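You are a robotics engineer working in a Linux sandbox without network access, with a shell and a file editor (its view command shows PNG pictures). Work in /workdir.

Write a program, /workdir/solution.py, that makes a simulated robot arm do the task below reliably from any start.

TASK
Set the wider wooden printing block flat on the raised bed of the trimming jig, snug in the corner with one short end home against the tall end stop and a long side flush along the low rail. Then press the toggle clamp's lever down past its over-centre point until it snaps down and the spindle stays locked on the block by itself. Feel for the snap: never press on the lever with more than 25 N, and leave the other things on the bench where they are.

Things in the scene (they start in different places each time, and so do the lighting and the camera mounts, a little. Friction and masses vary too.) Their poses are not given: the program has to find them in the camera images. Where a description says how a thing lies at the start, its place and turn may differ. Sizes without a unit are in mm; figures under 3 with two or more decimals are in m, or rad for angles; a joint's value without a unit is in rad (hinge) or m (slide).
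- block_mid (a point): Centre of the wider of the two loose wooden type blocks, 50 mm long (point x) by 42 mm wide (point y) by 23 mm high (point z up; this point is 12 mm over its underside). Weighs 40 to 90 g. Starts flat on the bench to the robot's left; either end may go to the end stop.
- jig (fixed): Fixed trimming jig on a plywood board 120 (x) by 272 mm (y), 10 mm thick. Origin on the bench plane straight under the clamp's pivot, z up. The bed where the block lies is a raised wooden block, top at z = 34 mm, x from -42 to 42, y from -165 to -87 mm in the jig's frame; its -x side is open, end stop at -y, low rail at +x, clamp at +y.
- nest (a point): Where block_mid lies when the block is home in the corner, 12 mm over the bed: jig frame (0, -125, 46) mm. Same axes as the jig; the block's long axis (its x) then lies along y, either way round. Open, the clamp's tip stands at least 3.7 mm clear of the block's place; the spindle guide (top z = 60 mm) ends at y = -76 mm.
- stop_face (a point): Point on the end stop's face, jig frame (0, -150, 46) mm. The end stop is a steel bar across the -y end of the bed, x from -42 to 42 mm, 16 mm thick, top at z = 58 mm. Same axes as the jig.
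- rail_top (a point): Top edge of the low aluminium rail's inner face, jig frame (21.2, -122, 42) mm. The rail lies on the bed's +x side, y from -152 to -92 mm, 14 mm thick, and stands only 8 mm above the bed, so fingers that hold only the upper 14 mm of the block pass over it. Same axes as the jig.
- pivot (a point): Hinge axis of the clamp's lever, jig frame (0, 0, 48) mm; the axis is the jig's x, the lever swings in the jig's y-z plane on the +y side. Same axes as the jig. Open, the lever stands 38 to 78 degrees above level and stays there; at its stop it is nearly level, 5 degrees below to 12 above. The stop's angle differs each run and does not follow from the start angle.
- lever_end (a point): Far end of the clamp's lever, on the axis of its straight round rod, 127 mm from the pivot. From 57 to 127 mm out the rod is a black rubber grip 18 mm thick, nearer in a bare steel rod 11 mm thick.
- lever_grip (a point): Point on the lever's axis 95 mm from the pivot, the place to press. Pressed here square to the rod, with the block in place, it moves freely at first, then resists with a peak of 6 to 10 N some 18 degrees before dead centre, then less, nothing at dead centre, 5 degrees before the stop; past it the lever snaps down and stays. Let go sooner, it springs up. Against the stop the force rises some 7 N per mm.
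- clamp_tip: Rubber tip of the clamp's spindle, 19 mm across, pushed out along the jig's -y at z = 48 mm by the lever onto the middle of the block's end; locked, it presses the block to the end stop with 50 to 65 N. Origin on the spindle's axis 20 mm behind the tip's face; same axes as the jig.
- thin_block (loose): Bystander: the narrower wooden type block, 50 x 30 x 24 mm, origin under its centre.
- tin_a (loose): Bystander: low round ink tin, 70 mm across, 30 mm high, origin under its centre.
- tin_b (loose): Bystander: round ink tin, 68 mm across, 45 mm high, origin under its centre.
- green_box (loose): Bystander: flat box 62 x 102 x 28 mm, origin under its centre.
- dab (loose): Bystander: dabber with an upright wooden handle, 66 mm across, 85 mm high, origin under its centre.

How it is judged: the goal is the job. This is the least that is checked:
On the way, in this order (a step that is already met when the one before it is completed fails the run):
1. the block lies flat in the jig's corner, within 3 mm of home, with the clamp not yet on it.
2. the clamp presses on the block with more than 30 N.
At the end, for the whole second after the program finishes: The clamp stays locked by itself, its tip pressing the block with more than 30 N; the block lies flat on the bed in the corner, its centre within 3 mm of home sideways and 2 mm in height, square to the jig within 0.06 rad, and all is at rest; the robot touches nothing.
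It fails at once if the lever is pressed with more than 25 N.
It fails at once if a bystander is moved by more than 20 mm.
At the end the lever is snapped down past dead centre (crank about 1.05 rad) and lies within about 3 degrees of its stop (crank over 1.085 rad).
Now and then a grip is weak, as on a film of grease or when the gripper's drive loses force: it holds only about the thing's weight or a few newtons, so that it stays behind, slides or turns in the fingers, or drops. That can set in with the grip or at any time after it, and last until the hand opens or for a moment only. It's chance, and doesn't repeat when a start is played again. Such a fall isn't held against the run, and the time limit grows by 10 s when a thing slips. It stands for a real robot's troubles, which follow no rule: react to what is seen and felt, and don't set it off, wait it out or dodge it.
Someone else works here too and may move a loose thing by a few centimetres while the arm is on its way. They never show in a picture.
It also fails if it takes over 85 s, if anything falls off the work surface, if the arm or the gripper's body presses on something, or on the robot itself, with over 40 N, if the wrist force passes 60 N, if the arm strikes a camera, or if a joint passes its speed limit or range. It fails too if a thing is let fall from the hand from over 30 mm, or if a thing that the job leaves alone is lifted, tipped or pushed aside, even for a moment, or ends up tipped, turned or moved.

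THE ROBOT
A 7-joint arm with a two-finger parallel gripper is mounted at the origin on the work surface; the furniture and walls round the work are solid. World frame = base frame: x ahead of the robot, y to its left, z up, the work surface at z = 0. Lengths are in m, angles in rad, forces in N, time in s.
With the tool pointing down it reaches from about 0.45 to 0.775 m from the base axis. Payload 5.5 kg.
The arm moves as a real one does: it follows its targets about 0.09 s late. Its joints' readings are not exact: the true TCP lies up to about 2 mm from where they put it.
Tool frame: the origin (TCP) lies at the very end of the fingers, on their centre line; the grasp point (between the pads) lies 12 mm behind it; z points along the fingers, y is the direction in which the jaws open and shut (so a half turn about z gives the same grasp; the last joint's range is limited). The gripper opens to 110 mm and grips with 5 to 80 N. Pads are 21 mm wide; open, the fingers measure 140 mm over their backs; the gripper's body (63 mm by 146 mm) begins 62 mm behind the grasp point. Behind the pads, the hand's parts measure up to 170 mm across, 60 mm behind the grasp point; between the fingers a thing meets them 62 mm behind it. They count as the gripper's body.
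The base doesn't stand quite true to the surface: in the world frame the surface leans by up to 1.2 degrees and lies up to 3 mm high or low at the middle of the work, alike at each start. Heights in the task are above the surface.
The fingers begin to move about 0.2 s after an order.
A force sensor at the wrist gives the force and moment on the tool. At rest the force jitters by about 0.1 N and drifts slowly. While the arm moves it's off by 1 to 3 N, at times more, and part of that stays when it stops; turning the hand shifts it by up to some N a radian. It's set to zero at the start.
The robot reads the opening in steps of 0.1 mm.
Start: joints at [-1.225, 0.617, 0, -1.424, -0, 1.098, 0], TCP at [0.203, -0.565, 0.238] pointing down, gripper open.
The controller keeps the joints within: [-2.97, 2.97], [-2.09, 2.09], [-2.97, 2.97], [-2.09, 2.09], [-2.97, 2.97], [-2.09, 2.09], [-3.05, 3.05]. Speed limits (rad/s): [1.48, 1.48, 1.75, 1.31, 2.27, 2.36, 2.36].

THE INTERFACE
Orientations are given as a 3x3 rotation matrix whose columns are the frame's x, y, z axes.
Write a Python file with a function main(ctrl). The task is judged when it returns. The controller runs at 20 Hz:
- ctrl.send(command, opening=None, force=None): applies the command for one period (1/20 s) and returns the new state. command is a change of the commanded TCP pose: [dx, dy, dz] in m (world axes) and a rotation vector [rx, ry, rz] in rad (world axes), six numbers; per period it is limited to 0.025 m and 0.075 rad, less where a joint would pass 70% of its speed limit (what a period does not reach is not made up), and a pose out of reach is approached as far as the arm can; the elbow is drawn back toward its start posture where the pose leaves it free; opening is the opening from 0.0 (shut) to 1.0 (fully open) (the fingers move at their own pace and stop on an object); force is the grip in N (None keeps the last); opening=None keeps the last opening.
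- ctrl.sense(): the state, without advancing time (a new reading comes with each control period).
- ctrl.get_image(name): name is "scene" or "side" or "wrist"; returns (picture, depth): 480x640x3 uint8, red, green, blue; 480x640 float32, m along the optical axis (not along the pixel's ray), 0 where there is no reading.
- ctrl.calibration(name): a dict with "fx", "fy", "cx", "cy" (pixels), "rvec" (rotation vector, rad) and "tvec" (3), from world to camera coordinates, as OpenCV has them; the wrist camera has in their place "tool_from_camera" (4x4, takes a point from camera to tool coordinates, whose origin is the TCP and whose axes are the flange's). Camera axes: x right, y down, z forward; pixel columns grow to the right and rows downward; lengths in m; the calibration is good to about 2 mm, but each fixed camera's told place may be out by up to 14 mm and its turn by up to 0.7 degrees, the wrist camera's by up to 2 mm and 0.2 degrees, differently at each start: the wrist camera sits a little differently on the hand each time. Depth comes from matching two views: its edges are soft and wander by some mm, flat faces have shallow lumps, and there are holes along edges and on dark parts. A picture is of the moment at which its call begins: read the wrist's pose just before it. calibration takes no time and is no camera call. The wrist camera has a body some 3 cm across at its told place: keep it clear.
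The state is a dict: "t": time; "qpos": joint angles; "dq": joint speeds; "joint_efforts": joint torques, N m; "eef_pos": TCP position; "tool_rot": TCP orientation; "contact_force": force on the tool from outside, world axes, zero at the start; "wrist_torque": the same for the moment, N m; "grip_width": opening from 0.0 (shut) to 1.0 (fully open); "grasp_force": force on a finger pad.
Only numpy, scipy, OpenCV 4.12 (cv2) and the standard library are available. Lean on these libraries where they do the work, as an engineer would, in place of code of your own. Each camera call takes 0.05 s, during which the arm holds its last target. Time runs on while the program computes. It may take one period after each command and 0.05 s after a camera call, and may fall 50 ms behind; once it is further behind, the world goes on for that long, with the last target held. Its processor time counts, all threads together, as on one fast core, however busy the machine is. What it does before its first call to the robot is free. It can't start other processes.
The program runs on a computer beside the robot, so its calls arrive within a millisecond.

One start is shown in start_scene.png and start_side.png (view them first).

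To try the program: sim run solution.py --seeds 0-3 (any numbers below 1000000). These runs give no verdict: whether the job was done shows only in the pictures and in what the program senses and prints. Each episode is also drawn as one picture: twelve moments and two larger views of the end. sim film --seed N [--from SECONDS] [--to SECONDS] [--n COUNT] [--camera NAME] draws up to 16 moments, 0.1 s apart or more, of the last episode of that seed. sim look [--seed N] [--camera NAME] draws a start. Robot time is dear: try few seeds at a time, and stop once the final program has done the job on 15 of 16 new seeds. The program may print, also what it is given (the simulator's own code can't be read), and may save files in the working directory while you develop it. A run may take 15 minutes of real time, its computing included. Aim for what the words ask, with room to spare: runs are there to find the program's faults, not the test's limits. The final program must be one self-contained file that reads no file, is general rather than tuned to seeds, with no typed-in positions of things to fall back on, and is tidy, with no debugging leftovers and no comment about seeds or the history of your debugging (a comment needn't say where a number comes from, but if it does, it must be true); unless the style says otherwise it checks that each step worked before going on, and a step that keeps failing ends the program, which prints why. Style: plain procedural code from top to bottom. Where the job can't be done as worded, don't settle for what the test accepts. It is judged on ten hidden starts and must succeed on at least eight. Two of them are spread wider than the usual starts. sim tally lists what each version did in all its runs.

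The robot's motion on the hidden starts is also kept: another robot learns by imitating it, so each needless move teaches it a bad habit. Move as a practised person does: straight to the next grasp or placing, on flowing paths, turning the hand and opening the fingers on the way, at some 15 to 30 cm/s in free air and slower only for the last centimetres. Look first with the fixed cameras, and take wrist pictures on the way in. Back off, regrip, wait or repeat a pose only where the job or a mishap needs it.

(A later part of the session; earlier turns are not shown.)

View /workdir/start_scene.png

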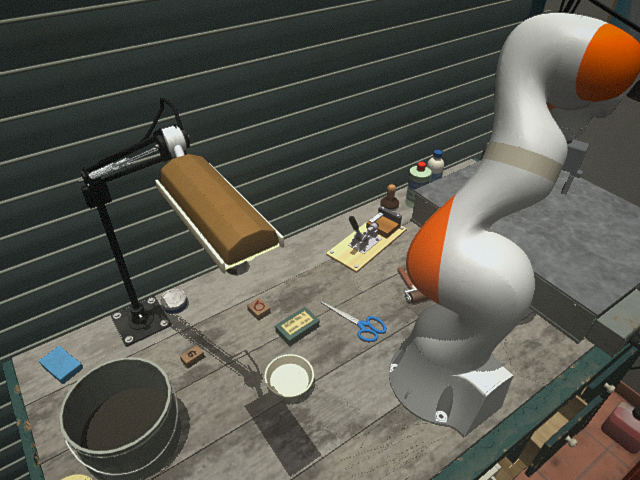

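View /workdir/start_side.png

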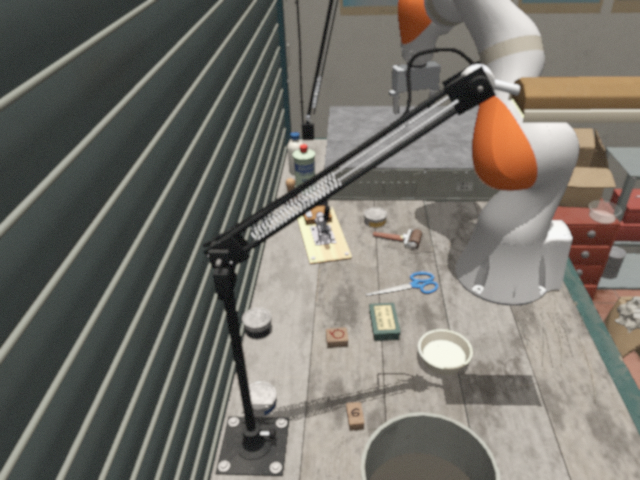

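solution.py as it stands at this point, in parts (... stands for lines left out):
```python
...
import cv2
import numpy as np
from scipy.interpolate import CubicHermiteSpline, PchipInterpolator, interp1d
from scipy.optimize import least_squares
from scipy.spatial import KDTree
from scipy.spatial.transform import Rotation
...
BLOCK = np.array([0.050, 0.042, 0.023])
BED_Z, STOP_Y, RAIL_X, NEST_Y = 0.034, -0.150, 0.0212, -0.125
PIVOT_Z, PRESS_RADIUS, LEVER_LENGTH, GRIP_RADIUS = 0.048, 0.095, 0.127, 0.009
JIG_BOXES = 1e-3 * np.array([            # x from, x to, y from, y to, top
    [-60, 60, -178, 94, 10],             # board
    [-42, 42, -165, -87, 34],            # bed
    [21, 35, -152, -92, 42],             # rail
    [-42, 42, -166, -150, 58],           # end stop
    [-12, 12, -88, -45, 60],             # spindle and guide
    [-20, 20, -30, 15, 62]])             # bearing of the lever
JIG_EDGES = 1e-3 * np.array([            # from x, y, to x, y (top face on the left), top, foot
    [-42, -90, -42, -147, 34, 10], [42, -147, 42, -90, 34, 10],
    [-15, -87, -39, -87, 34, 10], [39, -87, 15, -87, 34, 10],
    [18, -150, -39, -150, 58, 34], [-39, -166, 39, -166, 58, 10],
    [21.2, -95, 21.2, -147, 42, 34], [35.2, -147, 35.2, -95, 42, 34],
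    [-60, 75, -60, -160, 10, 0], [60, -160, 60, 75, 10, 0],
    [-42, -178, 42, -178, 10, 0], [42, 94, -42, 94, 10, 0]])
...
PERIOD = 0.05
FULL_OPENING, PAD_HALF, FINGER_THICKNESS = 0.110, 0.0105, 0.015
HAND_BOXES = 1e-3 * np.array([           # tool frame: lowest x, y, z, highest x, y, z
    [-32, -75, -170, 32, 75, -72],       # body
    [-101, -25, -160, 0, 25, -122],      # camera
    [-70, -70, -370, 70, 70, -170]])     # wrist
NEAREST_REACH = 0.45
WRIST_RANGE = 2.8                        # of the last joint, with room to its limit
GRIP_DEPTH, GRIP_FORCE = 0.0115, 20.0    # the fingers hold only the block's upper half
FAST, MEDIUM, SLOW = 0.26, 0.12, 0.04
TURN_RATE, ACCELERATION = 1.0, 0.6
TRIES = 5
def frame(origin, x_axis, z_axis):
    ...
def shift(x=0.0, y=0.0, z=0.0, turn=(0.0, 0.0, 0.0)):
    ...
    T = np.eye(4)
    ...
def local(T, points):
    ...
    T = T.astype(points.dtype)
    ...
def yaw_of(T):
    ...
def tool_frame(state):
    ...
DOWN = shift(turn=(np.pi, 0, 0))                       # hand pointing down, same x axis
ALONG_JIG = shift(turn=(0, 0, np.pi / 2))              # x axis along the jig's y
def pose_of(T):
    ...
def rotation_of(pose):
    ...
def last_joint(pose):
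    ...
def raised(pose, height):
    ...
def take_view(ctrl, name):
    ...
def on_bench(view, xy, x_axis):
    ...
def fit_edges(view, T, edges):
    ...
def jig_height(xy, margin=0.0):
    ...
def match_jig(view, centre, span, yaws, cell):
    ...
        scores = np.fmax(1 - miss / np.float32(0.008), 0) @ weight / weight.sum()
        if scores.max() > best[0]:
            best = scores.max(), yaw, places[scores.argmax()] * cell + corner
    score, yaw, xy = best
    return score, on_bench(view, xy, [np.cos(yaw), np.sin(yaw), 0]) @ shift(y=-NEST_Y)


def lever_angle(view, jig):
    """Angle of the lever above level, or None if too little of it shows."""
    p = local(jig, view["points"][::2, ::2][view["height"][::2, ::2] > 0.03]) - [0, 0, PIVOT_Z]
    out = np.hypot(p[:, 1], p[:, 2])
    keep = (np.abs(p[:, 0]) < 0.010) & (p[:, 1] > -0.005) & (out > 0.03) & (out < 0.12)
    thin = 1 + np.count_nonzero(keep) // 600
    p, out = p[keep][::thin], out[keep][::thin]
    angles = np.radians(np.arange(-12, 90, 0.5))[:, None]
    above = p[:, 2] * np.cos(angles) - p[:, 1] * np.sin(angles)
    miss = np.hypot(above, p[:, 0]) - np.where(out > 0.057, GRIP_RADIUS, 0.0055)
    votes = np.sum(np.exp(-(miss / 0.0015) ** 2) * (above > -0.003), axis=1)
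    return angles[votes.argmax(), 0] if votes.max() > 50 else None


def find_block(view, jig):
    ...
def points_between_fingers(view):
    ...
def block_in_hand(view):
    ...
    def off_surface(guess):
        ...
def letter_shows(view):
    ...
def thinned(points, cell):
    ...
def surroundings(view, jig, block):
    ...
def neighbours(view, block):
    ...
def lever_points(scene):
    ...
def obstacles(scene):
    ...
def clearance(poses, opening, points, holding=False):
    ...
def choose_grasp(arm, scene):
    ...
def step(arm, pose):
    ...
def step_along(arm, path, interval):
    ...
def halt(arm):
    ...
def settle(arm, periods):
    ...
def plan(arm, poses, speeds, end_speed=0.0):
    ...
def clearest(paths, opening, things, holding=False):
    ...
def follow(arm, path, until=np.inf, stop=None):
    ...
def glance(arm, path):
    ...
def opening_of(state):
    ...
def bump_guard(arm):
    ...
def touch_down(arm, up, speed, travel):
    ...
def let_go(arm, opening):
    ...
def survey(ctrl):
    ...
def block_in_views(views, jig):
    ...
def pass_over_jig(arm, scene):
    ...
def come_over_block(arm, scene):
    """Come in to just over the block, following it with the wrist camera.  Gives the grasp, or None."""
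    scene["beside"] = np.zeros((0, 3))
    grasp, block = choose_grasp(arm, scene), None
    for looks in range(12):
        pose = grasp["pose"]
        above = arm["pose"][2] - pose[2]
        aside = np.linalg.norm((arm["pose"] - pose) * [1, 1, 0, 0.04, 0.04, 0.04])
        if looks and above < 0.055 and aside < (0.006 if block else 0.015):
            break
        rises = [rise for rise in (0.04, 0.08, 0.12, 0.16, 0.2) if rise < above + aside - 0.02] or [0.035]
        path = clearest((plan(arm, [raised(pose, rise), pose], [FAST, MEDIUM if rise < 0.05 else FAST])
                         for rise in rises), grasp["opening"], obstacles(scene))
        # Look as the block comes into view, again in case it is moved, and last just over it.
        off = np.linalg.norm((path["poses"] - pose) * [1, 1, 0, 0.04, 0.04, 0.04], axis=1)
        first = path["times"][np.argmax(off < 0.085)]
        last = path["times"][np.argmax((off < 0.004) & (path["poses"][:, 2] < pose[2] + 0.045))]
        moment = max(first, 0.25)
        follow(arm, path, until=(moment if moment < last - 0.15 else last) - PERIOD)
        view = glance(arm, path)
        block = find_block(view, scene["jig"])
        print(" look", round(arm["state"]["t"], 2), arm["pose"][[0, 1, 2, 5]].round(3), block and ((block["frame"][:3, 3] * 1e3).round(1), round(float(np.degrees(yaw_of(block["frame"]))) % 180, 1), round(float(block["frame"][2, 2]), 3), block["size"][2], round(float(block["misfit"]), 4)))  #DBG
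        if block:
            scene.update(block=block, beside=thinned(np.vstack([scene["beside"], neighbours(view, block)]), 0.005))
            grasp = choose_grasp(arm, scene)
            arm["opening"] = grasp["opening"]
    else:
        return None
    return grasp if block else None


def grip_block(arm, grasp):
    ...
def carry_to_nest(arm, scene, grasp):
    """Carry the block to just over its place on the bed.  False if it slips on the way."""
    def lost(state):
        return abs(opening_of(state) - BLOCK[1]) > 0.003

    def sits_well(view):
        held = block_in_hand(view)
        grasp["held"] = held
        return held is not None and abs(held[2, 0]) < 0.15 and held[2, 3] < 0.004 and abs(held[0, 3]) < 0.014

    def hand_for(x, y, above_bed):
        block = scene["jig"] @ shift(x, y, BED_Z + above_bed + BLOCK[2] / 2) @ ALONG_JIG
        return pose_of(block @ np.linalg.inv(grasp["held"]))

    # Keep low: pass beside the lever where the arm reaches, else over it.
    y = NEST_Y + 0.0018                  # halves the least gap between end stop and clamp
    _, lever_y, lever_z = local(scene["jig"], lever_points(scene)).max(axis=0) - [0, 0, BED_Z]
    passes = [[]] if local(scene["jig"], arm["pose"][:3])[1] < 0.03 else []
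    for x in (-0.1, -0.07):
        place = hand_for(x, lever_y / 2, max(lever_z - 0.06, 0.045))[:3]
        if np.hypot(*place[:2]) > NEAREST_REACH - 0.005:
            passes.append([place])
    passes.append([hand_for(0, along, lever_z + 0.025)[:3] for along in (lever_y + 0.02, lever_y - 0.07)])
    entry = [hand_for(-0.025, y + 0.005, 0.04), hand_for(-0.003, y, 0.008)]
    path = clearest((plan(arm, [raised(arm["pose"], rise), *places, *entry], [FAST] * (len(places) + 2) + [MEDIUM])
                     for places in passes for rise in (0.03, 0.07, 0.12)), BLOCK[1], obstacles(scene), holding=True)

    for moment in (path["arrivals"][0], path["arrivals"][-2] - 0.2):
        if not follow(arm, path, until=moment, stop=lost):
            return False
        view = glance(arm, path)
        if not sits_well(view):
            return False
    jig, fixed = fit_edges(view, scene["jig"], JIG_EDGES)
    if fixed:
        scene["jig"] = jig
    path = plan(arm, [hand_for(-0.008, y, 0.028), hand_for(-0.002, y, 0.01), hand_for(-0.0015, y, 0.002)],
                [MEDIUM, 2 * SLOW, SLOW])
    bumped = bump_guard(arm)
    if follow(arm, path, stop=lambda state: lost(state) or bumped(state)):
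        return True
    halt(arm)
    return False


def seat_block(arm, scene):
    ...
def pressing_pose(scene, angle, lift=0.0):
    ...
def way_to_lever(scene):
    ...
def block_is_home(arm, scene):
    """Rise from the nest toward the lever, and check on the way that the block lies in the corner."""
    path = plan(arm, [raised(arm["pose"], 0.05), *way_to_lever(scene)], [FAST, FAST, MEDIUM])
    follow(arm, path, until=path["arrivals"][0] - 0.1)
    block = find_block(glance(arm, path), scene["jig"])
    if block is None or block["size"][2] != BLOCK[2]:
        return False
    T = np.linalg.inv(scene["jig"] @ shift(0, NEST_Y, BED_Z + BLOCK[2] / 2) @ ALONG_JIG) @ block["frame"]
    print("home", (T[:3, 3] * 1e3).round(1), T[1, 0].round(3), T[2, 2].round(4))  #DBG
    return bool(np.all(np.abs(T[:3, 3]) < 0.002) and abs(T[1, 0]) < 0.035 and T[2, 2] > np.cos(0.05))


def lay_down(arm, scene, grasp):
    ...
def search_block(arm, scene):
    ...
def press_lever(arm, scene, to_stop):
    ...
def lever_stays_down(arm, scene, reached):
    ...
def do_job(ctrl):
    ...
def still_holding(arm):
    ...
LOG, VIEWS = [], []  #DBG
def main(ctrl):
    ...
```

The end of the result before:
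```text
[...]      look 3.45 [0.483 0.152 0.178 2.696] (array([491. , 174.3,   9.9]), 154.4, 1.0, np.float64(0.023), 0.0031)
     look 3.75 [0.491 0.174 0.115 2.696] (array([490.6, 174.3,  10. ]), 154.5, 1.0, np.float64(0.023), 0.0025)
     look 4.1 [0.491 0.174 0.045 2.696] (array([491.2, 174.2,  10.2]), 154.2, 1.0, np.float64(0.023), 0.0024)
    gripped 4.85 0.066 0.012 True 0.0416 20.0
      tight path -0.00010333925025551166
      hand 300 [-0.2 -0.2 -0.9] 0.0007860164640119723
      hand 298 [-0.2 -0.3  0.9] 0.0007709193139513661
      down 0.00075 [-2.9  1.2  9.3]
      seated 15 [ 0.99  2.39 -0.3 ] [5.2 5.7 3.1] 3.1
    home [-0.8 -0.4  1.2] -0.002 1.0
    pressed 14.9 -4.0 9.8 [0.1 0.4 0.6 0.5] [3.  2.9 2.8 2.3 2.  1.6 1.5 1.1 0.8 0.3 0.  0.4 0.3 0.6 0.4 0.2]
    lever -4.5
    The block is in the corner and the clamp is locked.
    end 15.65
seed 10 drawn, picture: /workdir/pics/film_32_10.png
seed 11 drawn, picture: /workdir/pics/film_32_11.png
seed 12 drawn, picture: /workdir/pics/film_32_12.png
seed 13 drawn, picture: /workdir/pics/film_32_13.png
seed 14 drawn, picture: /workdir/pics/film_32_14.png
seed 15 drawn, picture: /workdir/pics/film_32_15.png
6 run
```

```bash
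cd /workdir; python3 - <<'E'
s=open('solution.py').read()
def rep(a,b):
    global s
    assert s.count(a)==1,(a,s.count(a)); s=s.replace(a,b)
rep('''    return bool(np.all(np.abs(T[:3, 3]) < 0.002) and abs(T[1, 0]) < 0.035 and T[2, 2] > np.cos(0.05))''',
'''    gaps = T[:2, 3]                      # to the end stop and to the rail
    return gaps.max() < 0.0015 and np.abs(T[:3, 3]).max() < 0.004 and abs(T[1, 0]) < 0.04 and T[2, 2] > 0.999''')
rep('''rises = [rise for rise in (0.04, 0.08, 0.12, 0.16, 0.2) if rise < above + aside - 0.02] or [0.035]''',
'''rises = np.unique(np.minimum([0.04, 0.08, 0.12, 0.16, 0.2], max(above - 0.01 + 0.1 * aside, 0.035)))''')
rep('''    jig, fixed = fit_edges(view, scene["jig"], JIG_EDGES)
    if fixed:
        scene["jig"] = jig
''','''    scene["jig"] = refit_jig(view, scene["jig"])
''')
rep('''def lever_angle(view, jig):''','''def refit_jig(view, jig):
    """The jig's frame made more exact from a close view of its bed."""
    p = local(jig, view["points"][::4, ::4].reshape(-1, 3))
    miss = (p[:, 2] - jig_height(p[:, :2]))[(p[:, 2] > BED_Z - 0.004) & (np.abs(p[:, 1] - NEST_Y) < 0.04)]
    miss = miss[np.abs(miss) < 0.004]
    if len(miss) > 50:
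        jig = jig @ shift(z=np.median(miss))
    fitted, fixed = fit_edges(view, jig, JIG_EDGES)
    return fitted if fixed else jig


def lever_angle(view, jig):''')
open('solution.py','w').write(s)
E
cat > wrap.txt <<'E'

class Dropper:
    """Test only: lets the block slip out once, some time after the grip."""
    def __init__(s, c):
        s.c, s.t0, s.n = c, None, 0
        s.delay = np.random.default_rng().uniform(LO, HI)
    def __getattr__(s, k): return getattr(s.c, k)
    def send(s, cmd, opening=None, force=None):
        st = s.c.sense()
        if s.t0 is None and st["grasp_force"] > 10: s.t0 = st["t"]
        hit = s.t0 is not None and st["t"] > s.t0 + s.delay
        s.n += hit
        if 0 < s.n <= 2: opening = 0.40
        if s.n == 5: print("DROP", round(s.delay, 2), st["eef_pos"].round(3))
        st = dict(s.c.send(cmd, opening=opening, force=force))
        if 0 < s.n < 9: st["grip_width"] = min(st["grip_width"], 0.379)
        return st
_main = main
def main(ctrl): _main(Dropper(ctrl))
E
(cat solution.py wrap.txt; echo "LO,HI=0.8,3.0") > drop.py; rm d/run*; sim run drop.py --seeds 20-25
```

```text
seed 20: ran (20.7 s, 0.2 s of it while the program computed)
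  peaks (forces smoothed over 0.04 s; joint_speed as a share of its limit): {'wrist_N': 10.02, 'joint_speed': 0.53}; upsets: ['block was moved 26 mm at 3.6 s']
  printed:
    jig 0.65 [ 0.546 -0.089  0.002] 0.7 True 69.0
     look 3.98 [0.498 0.247 0.146 3.246] (array([484.5, 348.7,   7.1]), 17.2, 1.0, np.float64(0.023), 0.0017)
     look 4.28 [0.491 0.312 0.104 3.363] (array([484.7, 348.8,   7. ]), 17.4, 1.0, np.float64(0.023), 0.0014)
     look 4.62 [0.485 0.349 0.045 3.446] (array([484.6, 349.1,   7.1]), 17.0, 1.0, np.float64(0.023), 0.0017)
    gripped 5.42 0.066 0.012 True 0.0416 20.0
      hand 299 [ 0.1 -0.2  4.4] 0.0007393668660613116
      hand 297 [-0.1 -0.1  0.4] 0.0008121566032776784
    DROP 2.7 [ 0.519 -0.203  0.095]
    lay down [ 0.427 -0.192  0.023 -0.015  0.012  1.584] 0.011367883529659556 [0.0]
    The block is not in the corner yet: looking for it again. 8.65
    search [ 0.533 -0.21   0.13   0.     0.     1.584] None [ 0.431 -0.219  0.018]
     look 9.7 [ 0.507 -0.212  0.124  1.579] (array([ 431.2, -218.8,   18. ]), 88.9, 1.0, np.float64(0.023), 0.0013)
     look 10.0 [ 0.446 -0.218  0.087  1.558] (array([ 430.9, -219. ,   18. ]), 89.6, 1.0, np.float64(0.023), 0.0014)
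     look 10.2 [ 0.431 -0.219  0.056  1.564] (array([ 430.8, -218.9,   17.8]), 89.3, 1.0, np.float64(0.023), 0.0014)
    gripped 11.0 0.066 0.0098 True 0.0416 20.0
      hand 299 [-0.1 -0.2 -2.7] 0.0007313220572187297
      hand 292 [-0.  -0.1 -0.8] 0.0007672925684899529
      down 0.002 [-0.8  0.2  2.6]
      seated 19 [2.4  4.15 0.19] [5.1 2.  0.8] 0.8
    home [-0.7 -0.6  0.4] 0.003 1.0
    pressed 18.65 10.3 11.2 [1.1 1.7 1.9 1.7] [4.6 4.1 3.8 3.6 3.2 3.  2.5 2.4 1.9 1.4 0.9 1.1 1.2 1.  0.9 1. ]
    lever 9.5
    The block is in the corner and the clamp is locked.
    end 19.4
seed 21: ran (20.05 s, 0.25 s of it while the program computed)
  peaks (forces smoothed over 0.04 s; joint_speed as a share of its limit): {'wrist_N': 22.75, 'joint_speed': 0.43}
  printed:
    jig 0.66 [ 0.473  0.087 -0.001] -11.8 True 68.0
     look 3.88 [0.473 0.255 0.153 2.394] (array([489.7, 319.6,   6.5]), 137.6, 1.0, np.float64(0.023), 0.0014)
     look 4.17 [0.484 0.305 0.094 2.404] (array([489.7, 320. ,   6.8]), 137.8, 1.0, np.float64(0.023), 0.0013)
     look 4.42 [0.49  0.32  0.047 2.406] (array([489.9, 320. ,   7. ]), 137.8, 1.0, np.float64(0.023), 0.0017)
    gripped 5.22 0.066 0.012 True 0.0416 20.0
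      hand 300 [ 0.5 -0.3 -0.5] 0.0007208276406316694
    DROP 0.86 [0.491 0.239 0.175]
    The block is not in the corner yet: looking for it again. 6.62
    search [0.492 0.168 0.211 0.    0.    1.912] 1.1955505376161157 [0.496 0.212 0.009]
     look 7.67 [0.493 0.181 0.189 1.967] (array([496.2, 212.2,   8.6]), 120.2, 1.0, np.float64(0.023), 0.0017)
     look 8.04 [0.496 0.205 0.121 2.068] (array([496.4, 212.6,   8.7]), 119.9, 1.0, np.float64(0.023), 0.0016)
     look 8.39 [0.492 0.22  0.047 2.092] (array([496.8, 212.5,   8.9]), 119.1, 1.0, np.float64(0.023), 0.0015)
    gripped 9.25 0.054000000000000006 0.0051 True 0.0416 20.0
      tight path -0.0015880499877230113
      hand 282 [-8.5 -0.1 -1.7] 0.0007844986599386361
      hand 278 [-8.5 -0.2  1.5] 0.0008485084066931118
      down 0.0017500000000000003 [-3.6  0.5 22.6]
      seated 12 [ 2.62  1.72 -0.14] [5.7 4.6 5. ] 5.0
    home [-0.9 -0.8  0.6] -0.004 1.0
    pressed 17.95 9.3 9.8 [0.1 0.5 0.5 0.4] [4.  3.6 2.7 2.4 2.1 1.7 1.5 1.2 0.9 0.5 0.2 0.6 0.6 0.5 0.3 0.5]
    lever 9.0
    The block is in the corner and the clamp is locked.
    end 18.7
seed 22: stopped at 51.04 s: the program stopped with an error, or used up its computing time (51.04 s, 0.34 s of it while the program computed)
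  peaks (forces smoothed over 0.04 s; joint_speed as a share of its limit): {'wrist_N': 29.86, 'joint_speed': 0.48}
  printed:
    Traceback (most recent call last):
      File "/workdir/drop.py", line 939, in main
        def main(ctrl): _main(Dropper(ctrl))
                        ~~~~~^^^^^^^^^^^^^^^
      File "/workdir/drop.py", line 920, in main
        import pickle, time; pickle.dump((LOG, [(s, {"rgb": v["rgb"], "points": v["points"]}) for s, v in VIEWS]), open(f"d/run{LOG[-1][1]['t']:.3f}.pkl", "wb")); print("end", LOG[-1][1]["t"])  #DBG
                             ~~~~~~~~~~~^^^^^^^^^^^^^^^^^^^^^^^^^^^^^^^^^^^^^^^^^^^^^^^^^^^^^^^^^^^^^^^^^^^^^^^^^^^^^^^^^^^^^^^^^^^^^^^^^^^^^^^^^^^^^^^^^^^^^^^^^
    OSError: [Errno 27] File too large
    jig 0.66 [ 0.504 -0.019  0.   ] 4.5 True 60.5
     look 3.75 [0.447 0.183 0.146 3.01 ] (array([441.7, 250. ,   7.6]), 178.0, 1.0, np.float64(0.023), 0.0009)
     look 4.05 [0.441 0.236 0.09  3.085] (array([441.5, 250. ,   7.8]), 177.9, 1.0, np.float64(0.023), 0.0013)
     look 4.3 [0.442 0.25  0.046 3.106] (array([441.7, 250.3,   7.8]), 177.9, 1.0, np.float64(0.023), 0.0017)
    gripped 5.1 0.066 0.012 True 0.0417 20.0
      hand 296 [ 0.3 -0.2  2.9] 0.0007824949483255621
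      hand 300 [ 0.3 -0.1  2. ] 0.000716727561563273
    DROP 2.34 [ 0.494 -0.138  0.09 ]
    lay down [ 0.522 -0.259  0.022 -0.019  0.01   1.648] 0.011439386831319074 [0.0]
    The block is not in the corner yet: looking for it again. 7.96
    search [ 0.505 -0.141  0.13   0.     0.     1.648] None [ 0.503 -0.129  0.048]
     look 9.21 [ 0.503 -0.129  0.083  1.675] (array([ 503.1, -128.5,   48.2]), 95.6, 1.0, np.float64(0.023), 0.0022)
    gripped 9.96 0.066 0.012 True 0.0417 20.0
      tight path -0.001184834348591346
      hand 297 [-10.6  -0.  -16.9] 0.00796740197765836
      hand 297 [ -9.9  -0.  -19.5] 0.007832157685734042
      hand 297 [-10.5  -0.  -15.9] 0.007923064115085917
    lay down [ 0.503 -0.26   0.061 -0.019  0.01   1.649] 0.05 [0.0]
      down 0.045000000000000005 [-0.6  0.   2.6]
    The block is not in the corner yet: looking for it again. 17.36
    search [ 0.502 -0.261  0.13   0.     0.     1.649] None [ 0.502 -0.261  0.017]
     look 18.84 [ 0.502 -0.261  0.103  1.654] (array([ 502.2, -261.2,   16.6]), 95.0, 1.0, np.float64(0.023), 0.0019)
     look 20.04 [ 0.502 -0.261  0.051  2.744] (array([ 502.4, -261. ,   16.6]), 94.9, 1.0, np.float64(0.023), 0.0012)
     look 20.34 [ 0.502 -0.261  0.051  3.042] (array([ 502.4, -260.8,   16.5]), 94.4, 1.0, np.float64(0.023), 0.0014)
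     look 20.64 [ 0.502 -0.261  0.051  3.34 ] (array([ 502.4, -260.6,   16.5]), 94.4, 1.0, np.float64(0.023), 0.0018)
     look 20.94 [ 0.502 -0.261  0.051  3.638] (array([ 502.2, -260.4,   16.5]), 95.0, 1.0, np.float64(0.023), 0.0015)
     look 21.24 [ 0.502 -0.261  0.051  3.936] (array([ 502.1, -260.2,   16.5]), 94.9, 1.0, np.float64(0.023), 0.0011)
     look 21.54 [ 0.502 -0.261  0.051  4.235] (array([ 502.1, -260.4,   16.5]), 94.5, 1.0, np.float64(0.023), 0.0009)
     look 21.84 [ 0.502 -0.261  0.051  4.533] (array([ 502. , -260.4,   16.4]), 94.5, 1.0, np.float64(0.023), 0.0012)
     look 22.04 [ 0.502 -0.26   0.051  4.731] (array([ 501.9, -260.3,   16.4]), 94.7, 1.0, np.float64(0.023), 0.0015)
    gripped 22.84 0.066 0.0119 True 0.0417 20.0
      hand 298 [ 0.7 -0.   1. ] 0.0008048878391831913
      hand 287 [-2.   0.  23.9] 0.013969312871181428
      hand 287 [ -14.4    8.7 1103.7] 0.005894303065219777
      hand 287 [ 0.4  0.1 17.5] 0.014085145461206424
    lay down [ 0.443 -0.265  0.062 -0.019  0.01   1.638] 0.05 [0.0]
      down 0.045000000000000005 [-2.6  3.2 25.1]
    The block is not in the corner yet: looking for it again. 33.69
    search [ 0.442 -0.266  0.13   0.     0.     1.638] None [ 0.442 -0.265  0.017]
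     look 35.09 [ 0.442 -0.266  0.103  1.639] (array([ 442.4, -265.3,   17.2]), 93.6, 1.0, np.float64(0.023), 0.0018)
      tight path -0.009151807553902156
     look 36.24 [ 0.442 -0.265  0.059  2.728] (array([ 442.6, -265.2,   17.2]), 94.1, 1.0, np.float64(0.023), 0.0014)
     look 36.54 [ 0.442 -0.265  0.06   3.026] (array([ 442.6, -265. ,   17.2]), 93.4, 1.0, np.float64(0.023), 0.0015)
     look 36.84 [ 0.442 -0.265  0.061  3.324] (array([ 442.3, -264.9,   17.2]), 94.0, 1.0, np.float64(0.023), 0.0016)
     look 37.14 [ 0.442 -0.265  0.061  3.623] (array([ 442.3, -264.7,   17.1]), 94.0, 1.0, np.float64(0.023), 0.0016)
     look 37.44 [ 0.442 -0.265  0.061  3.921] (array([ 442.2, -264.5,   17.1]), 94.4, 1.0, np.float64(0.023), 0.0011)
     look 37.74 [ 0.442 -0.265  0.06   4.219] (array([ 442.2, -264.8,   17.1]), 93.9, 1.0, np.float64(0.023), 0.0012)
     look 38.04 [ 0.442 -0.265  0.059  4.517] (array([ 442.1, -264.7,   17.1]), 93.9, 1.0, np.float64(0.023), 0.0012)
     look 38.24 [ 0.442 -0.265  0.056  4.715] (array([ 441.9, -264.8,   17.1]), 93.8, 1.0, np.float64(0.023), 0.0016)
    gripped 39.04 0.066 0.0119 True 0.0417 20.0
      hand 298 [ 0.4 -0.  -2. ] 0.0007700278569232379
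      hand 298 [0.4 0.  0.5] 0.0007441387155891643
      down 0.0017500000000000003 [-0.2  0.6  4.5]
      seated 14 [ 2.58  1.85 -0.16] [5.4 4.3 3.3] 3.3
    home [-0.6 -0.6  0.4] 0.005 1.0
    pressed 50.29 3.5 10.6 [1.  1.1 1.3 3.2] [4.  3.7 3.3 3.4 3.  2.6 2.5 2.4 1.9 1.2 1.3 1.  1.  1.2 0.9 1.1]
    lever 2.5
    The block is in the corner and the clamp is locked.
seed 23: ran (22.66 s, 0.21 s of it while the program computed)
  peaks (forces smoothed over 0.04 s; joint_speed as a share of its limit): {'wrist_N': 17.9, 'joint_speed': 0.43}; upsets: ['block was moved 27 mm at 3.2 s']
  printed:
    jig 0.66 [ 0.471 -0.033  0.002] -11.3 True 57.5
     look 3.64 [0.433 0.185 0.145 2.806] (array([435.5, 272.4,   9.1]), 157.5, 1.0, np.float64(0.023), 0.0015)
     look 3.94 [0.432 0.246 0.098 2.786] (array([435.5, 272.2,   9.2]), 157.3, 1.0, np.float64(0.023), 0.0012)
     look 4.24 [0.435 0.272 0.046 2.745] (array([435.8, 272.3,   9.5]), 157.0, 1.0, np.float64(0.023), 0.0015)
    gripped 5.06 0.066 0.012 True 0.0416 20.0
      hand 278 [ 0.4 -0.2  1. ] 0.0007361672463556148
      hand 300 [ 0.2 -0.2  5. ] 0.0007456325882646625
    DROP 2.33 [ 0.427 -0.136  0.103]
    lay down [ 0.565 -0.174  0.021 -0.018  0.013  1.374] 0.011397409439302912 [0.0]
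    The block is not in the corner yet: looking for it again. 7.86
    search [ 0.434 -0.147  0.13   0.     0.     1.374] None [ 0.426 -0.138  0.051]
     look 9.06 [ 0.426 -0.138  0.09   1.394] (array([ 426.1, -137.9,   51. ]), 79.5, 1.0, np.float64(0.023), 0.0015)
    gripped 9.86 0.066 0.012 True 0.0416 20.0
      hand 295 [ 0.2 -0.2 -1.7] 0.0007080700609520078
      hand 300 [ 0.3 -0.1  1.7] 0.0007627007476598153
      down 0.0017500000000000003 [-3.9  1.2 17.2]
      seated 12 [ 2.6   2.11 -0.17] [5.6 6.  6.8] 6.8
    home [-0.7 -0.6  0.6] 0.0 1.0
    pressed 20.61 0.3 9.8 [0.  0.6 0.6 1. ] [4.1 4.2 3.8 3.2 2.5 2.6 2.2 2.2 1.2 0.9 0.8 1.1 0.5 0.9 0.6 0.5]
    lever -1.0
    The block is in the corner and the clamp is locked.
    end 21.3583
seed 24: stopped at 15.05 s: the force at the wrist passed 60 N (15.05 s, 0.05 s of it while the program computed)
  peaks (forces smoothed over 0.04 s; joint_speed as a share of its limit): {'wrist_N': 64.03, 'joint_speed': 0.5}; upsets: ['block was moved 35 mm at 3.8 s']
  printed:
    jig 0.67 [ 0.494 -0.105  0.003] 0.1 True 63.50000000000001
     look 4.2 [0.409 0.32  0.127 2.642] (array([357.3, 374.3,   6.8]), 151.0, 1.0, np.float64(0.023), 0.0018)
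     look 4.5 [0.37  0.366 0.079 2.643] (array([356.8, 374.6,   6.8]), 150.3, 1.0, np.float64(0.023), 0.0019)
     look 4.7 [0.357 0.375 0.047 2.623] (array([356.9, 374.5,   6.7]), 150.0, 1.0, np.float64(0.023), 0.0017)
    gripped 5.5 0.066 0.012 True 0.0416 20.0
      hand 292 [ 0.6  0.1 -3.9] 0.0007618182334708319
    DROP 2.65 [ 0.488 -0.157  0.185]
    The block is not in the corner yet: looking for it again. 8.7
    search [ 0.473 -0.207  0.126  0.     0.     1.595] None [ 0.388 -0.289  0.028]
     look 9.85 [ 0.441 -0.238  0.122  1.769] (array([ 387.8, -288.6,   27.8]), 27.1, 1.0, np.float64(0.042), 0.001)
     look 10.3 [ 0.388 -0.288  0.074  2.044] (array([ 387.9, -288.1,   27.5]), 27.2, 1.0, np.float64(0.042), 0.0019)
    gripped 11.05 0.07400000000000001 0.0089 False 0.0496 20.0
    lay down [ 0.294 -0.365  0.045  0.585 -0.437  0.933] 0.030155356240919893 [0.75]
seed 25: ran (24.25 s)
  peaks (forces smoothed over 0.04 s; joint_speed as a share of its limit): {'wrist_N': 39.92, 'joint_speed': 0.58}
  printed:
    jig 0.64 [ 0.55 -0.04 -0.  ] 9.8 True 65.0
     look 3.95 [0.486 0.271 0.136 2.704] (array([486.7, 325.9,   5.9]), 157.5, 1.0, np.float64(0.023), 0.0009)
     look 4.25 [0.486 0.319 0.077 2.744] (array([486.5, 325.9,   6.1]), 157.6, 1.0, np.float64(0.023), 0.0016)
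     look 4.45 [0.487 0.326 0.043 2.75 ] (array([486.4, 325.9,   6.3]), 157.2, 1.0, np.float64(0.023), 0.0016)
    gripped 5.2 0.066 0.012 True 0.0417 20.0
      hand 297 [ 0.3 -0.3 -3.4] 0.0007278385069543928
      hand 277 [ 0.2 -0.3 -1.6] 0.0006782629194273436
    DROP 2.96 [ 0.569 -0.162  0.064]
    lay down [ 0.453 -0.18   0.021 -0.017  0.009  1.744] 0.01123221021952385 [0.0]
    The block is not in the corner yet: looking for it again. 12.1
    search [ 0.453 -0.18   0.13   0.     0.     1.744] None [ 0.454 -0.176  0.016]
     look 13.55 [ 0.453 -0.178  0.103  1.744] (array([ 454. , -175.9,   15.5]), 100.1, 1.0, np.float64(0.023), 0.0016)
     look 13.85 [ 0.454 -0.176  0.05   1.748] (array([ 453.7, -175.8,   15.6]), 100.2, 1.0, np.float64(0.023), 0.0013)
    gripped 14.6 0.066 0.012 True 0.0416 20.0
      hand 300 [ 0.3 -0.3 -0.4] 0.0007367297788698397
      hand 297 [ 0.3 -0.2 -0.3] 0.0006837065669615577
      down 0.0017500000000000003 [-3.7  1.2 13.2]
      seated 11 [ 0.73  1.93 -0.28] [4.  5.  2.6] 2.6
    home [-0.4 -0.3  0.5] -0.003 1.0
    pressed 22.2 6.8 9.7 [0.3 0.4 1.1 2.4] [ 2.2  1.9  1.6  1.1  0.8  0.7  0.4  0.4  0.4  0.1 -0.   0.2 -0.1 -0.1
     -0.   0.2]
    lever 6.5
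    The block is in the corner and the clamp is locked.
    end 22.95
seed 20 drawn, picture: /workdir/pics/film_38_20.png
seed 21 drawn, picture: /workdir/pics/film_38_21.png
seed 22 drawn, picture: /workdir/pics/film_38_22.png
seed 23 drawn, picture: /workdir/pics/film_38_23.png
seed 24 drawn, picture: /workdir/pics/film_38_24.png
seed 25 drawn, picture: /workdir/pics/film_38_25.png
6 run
```

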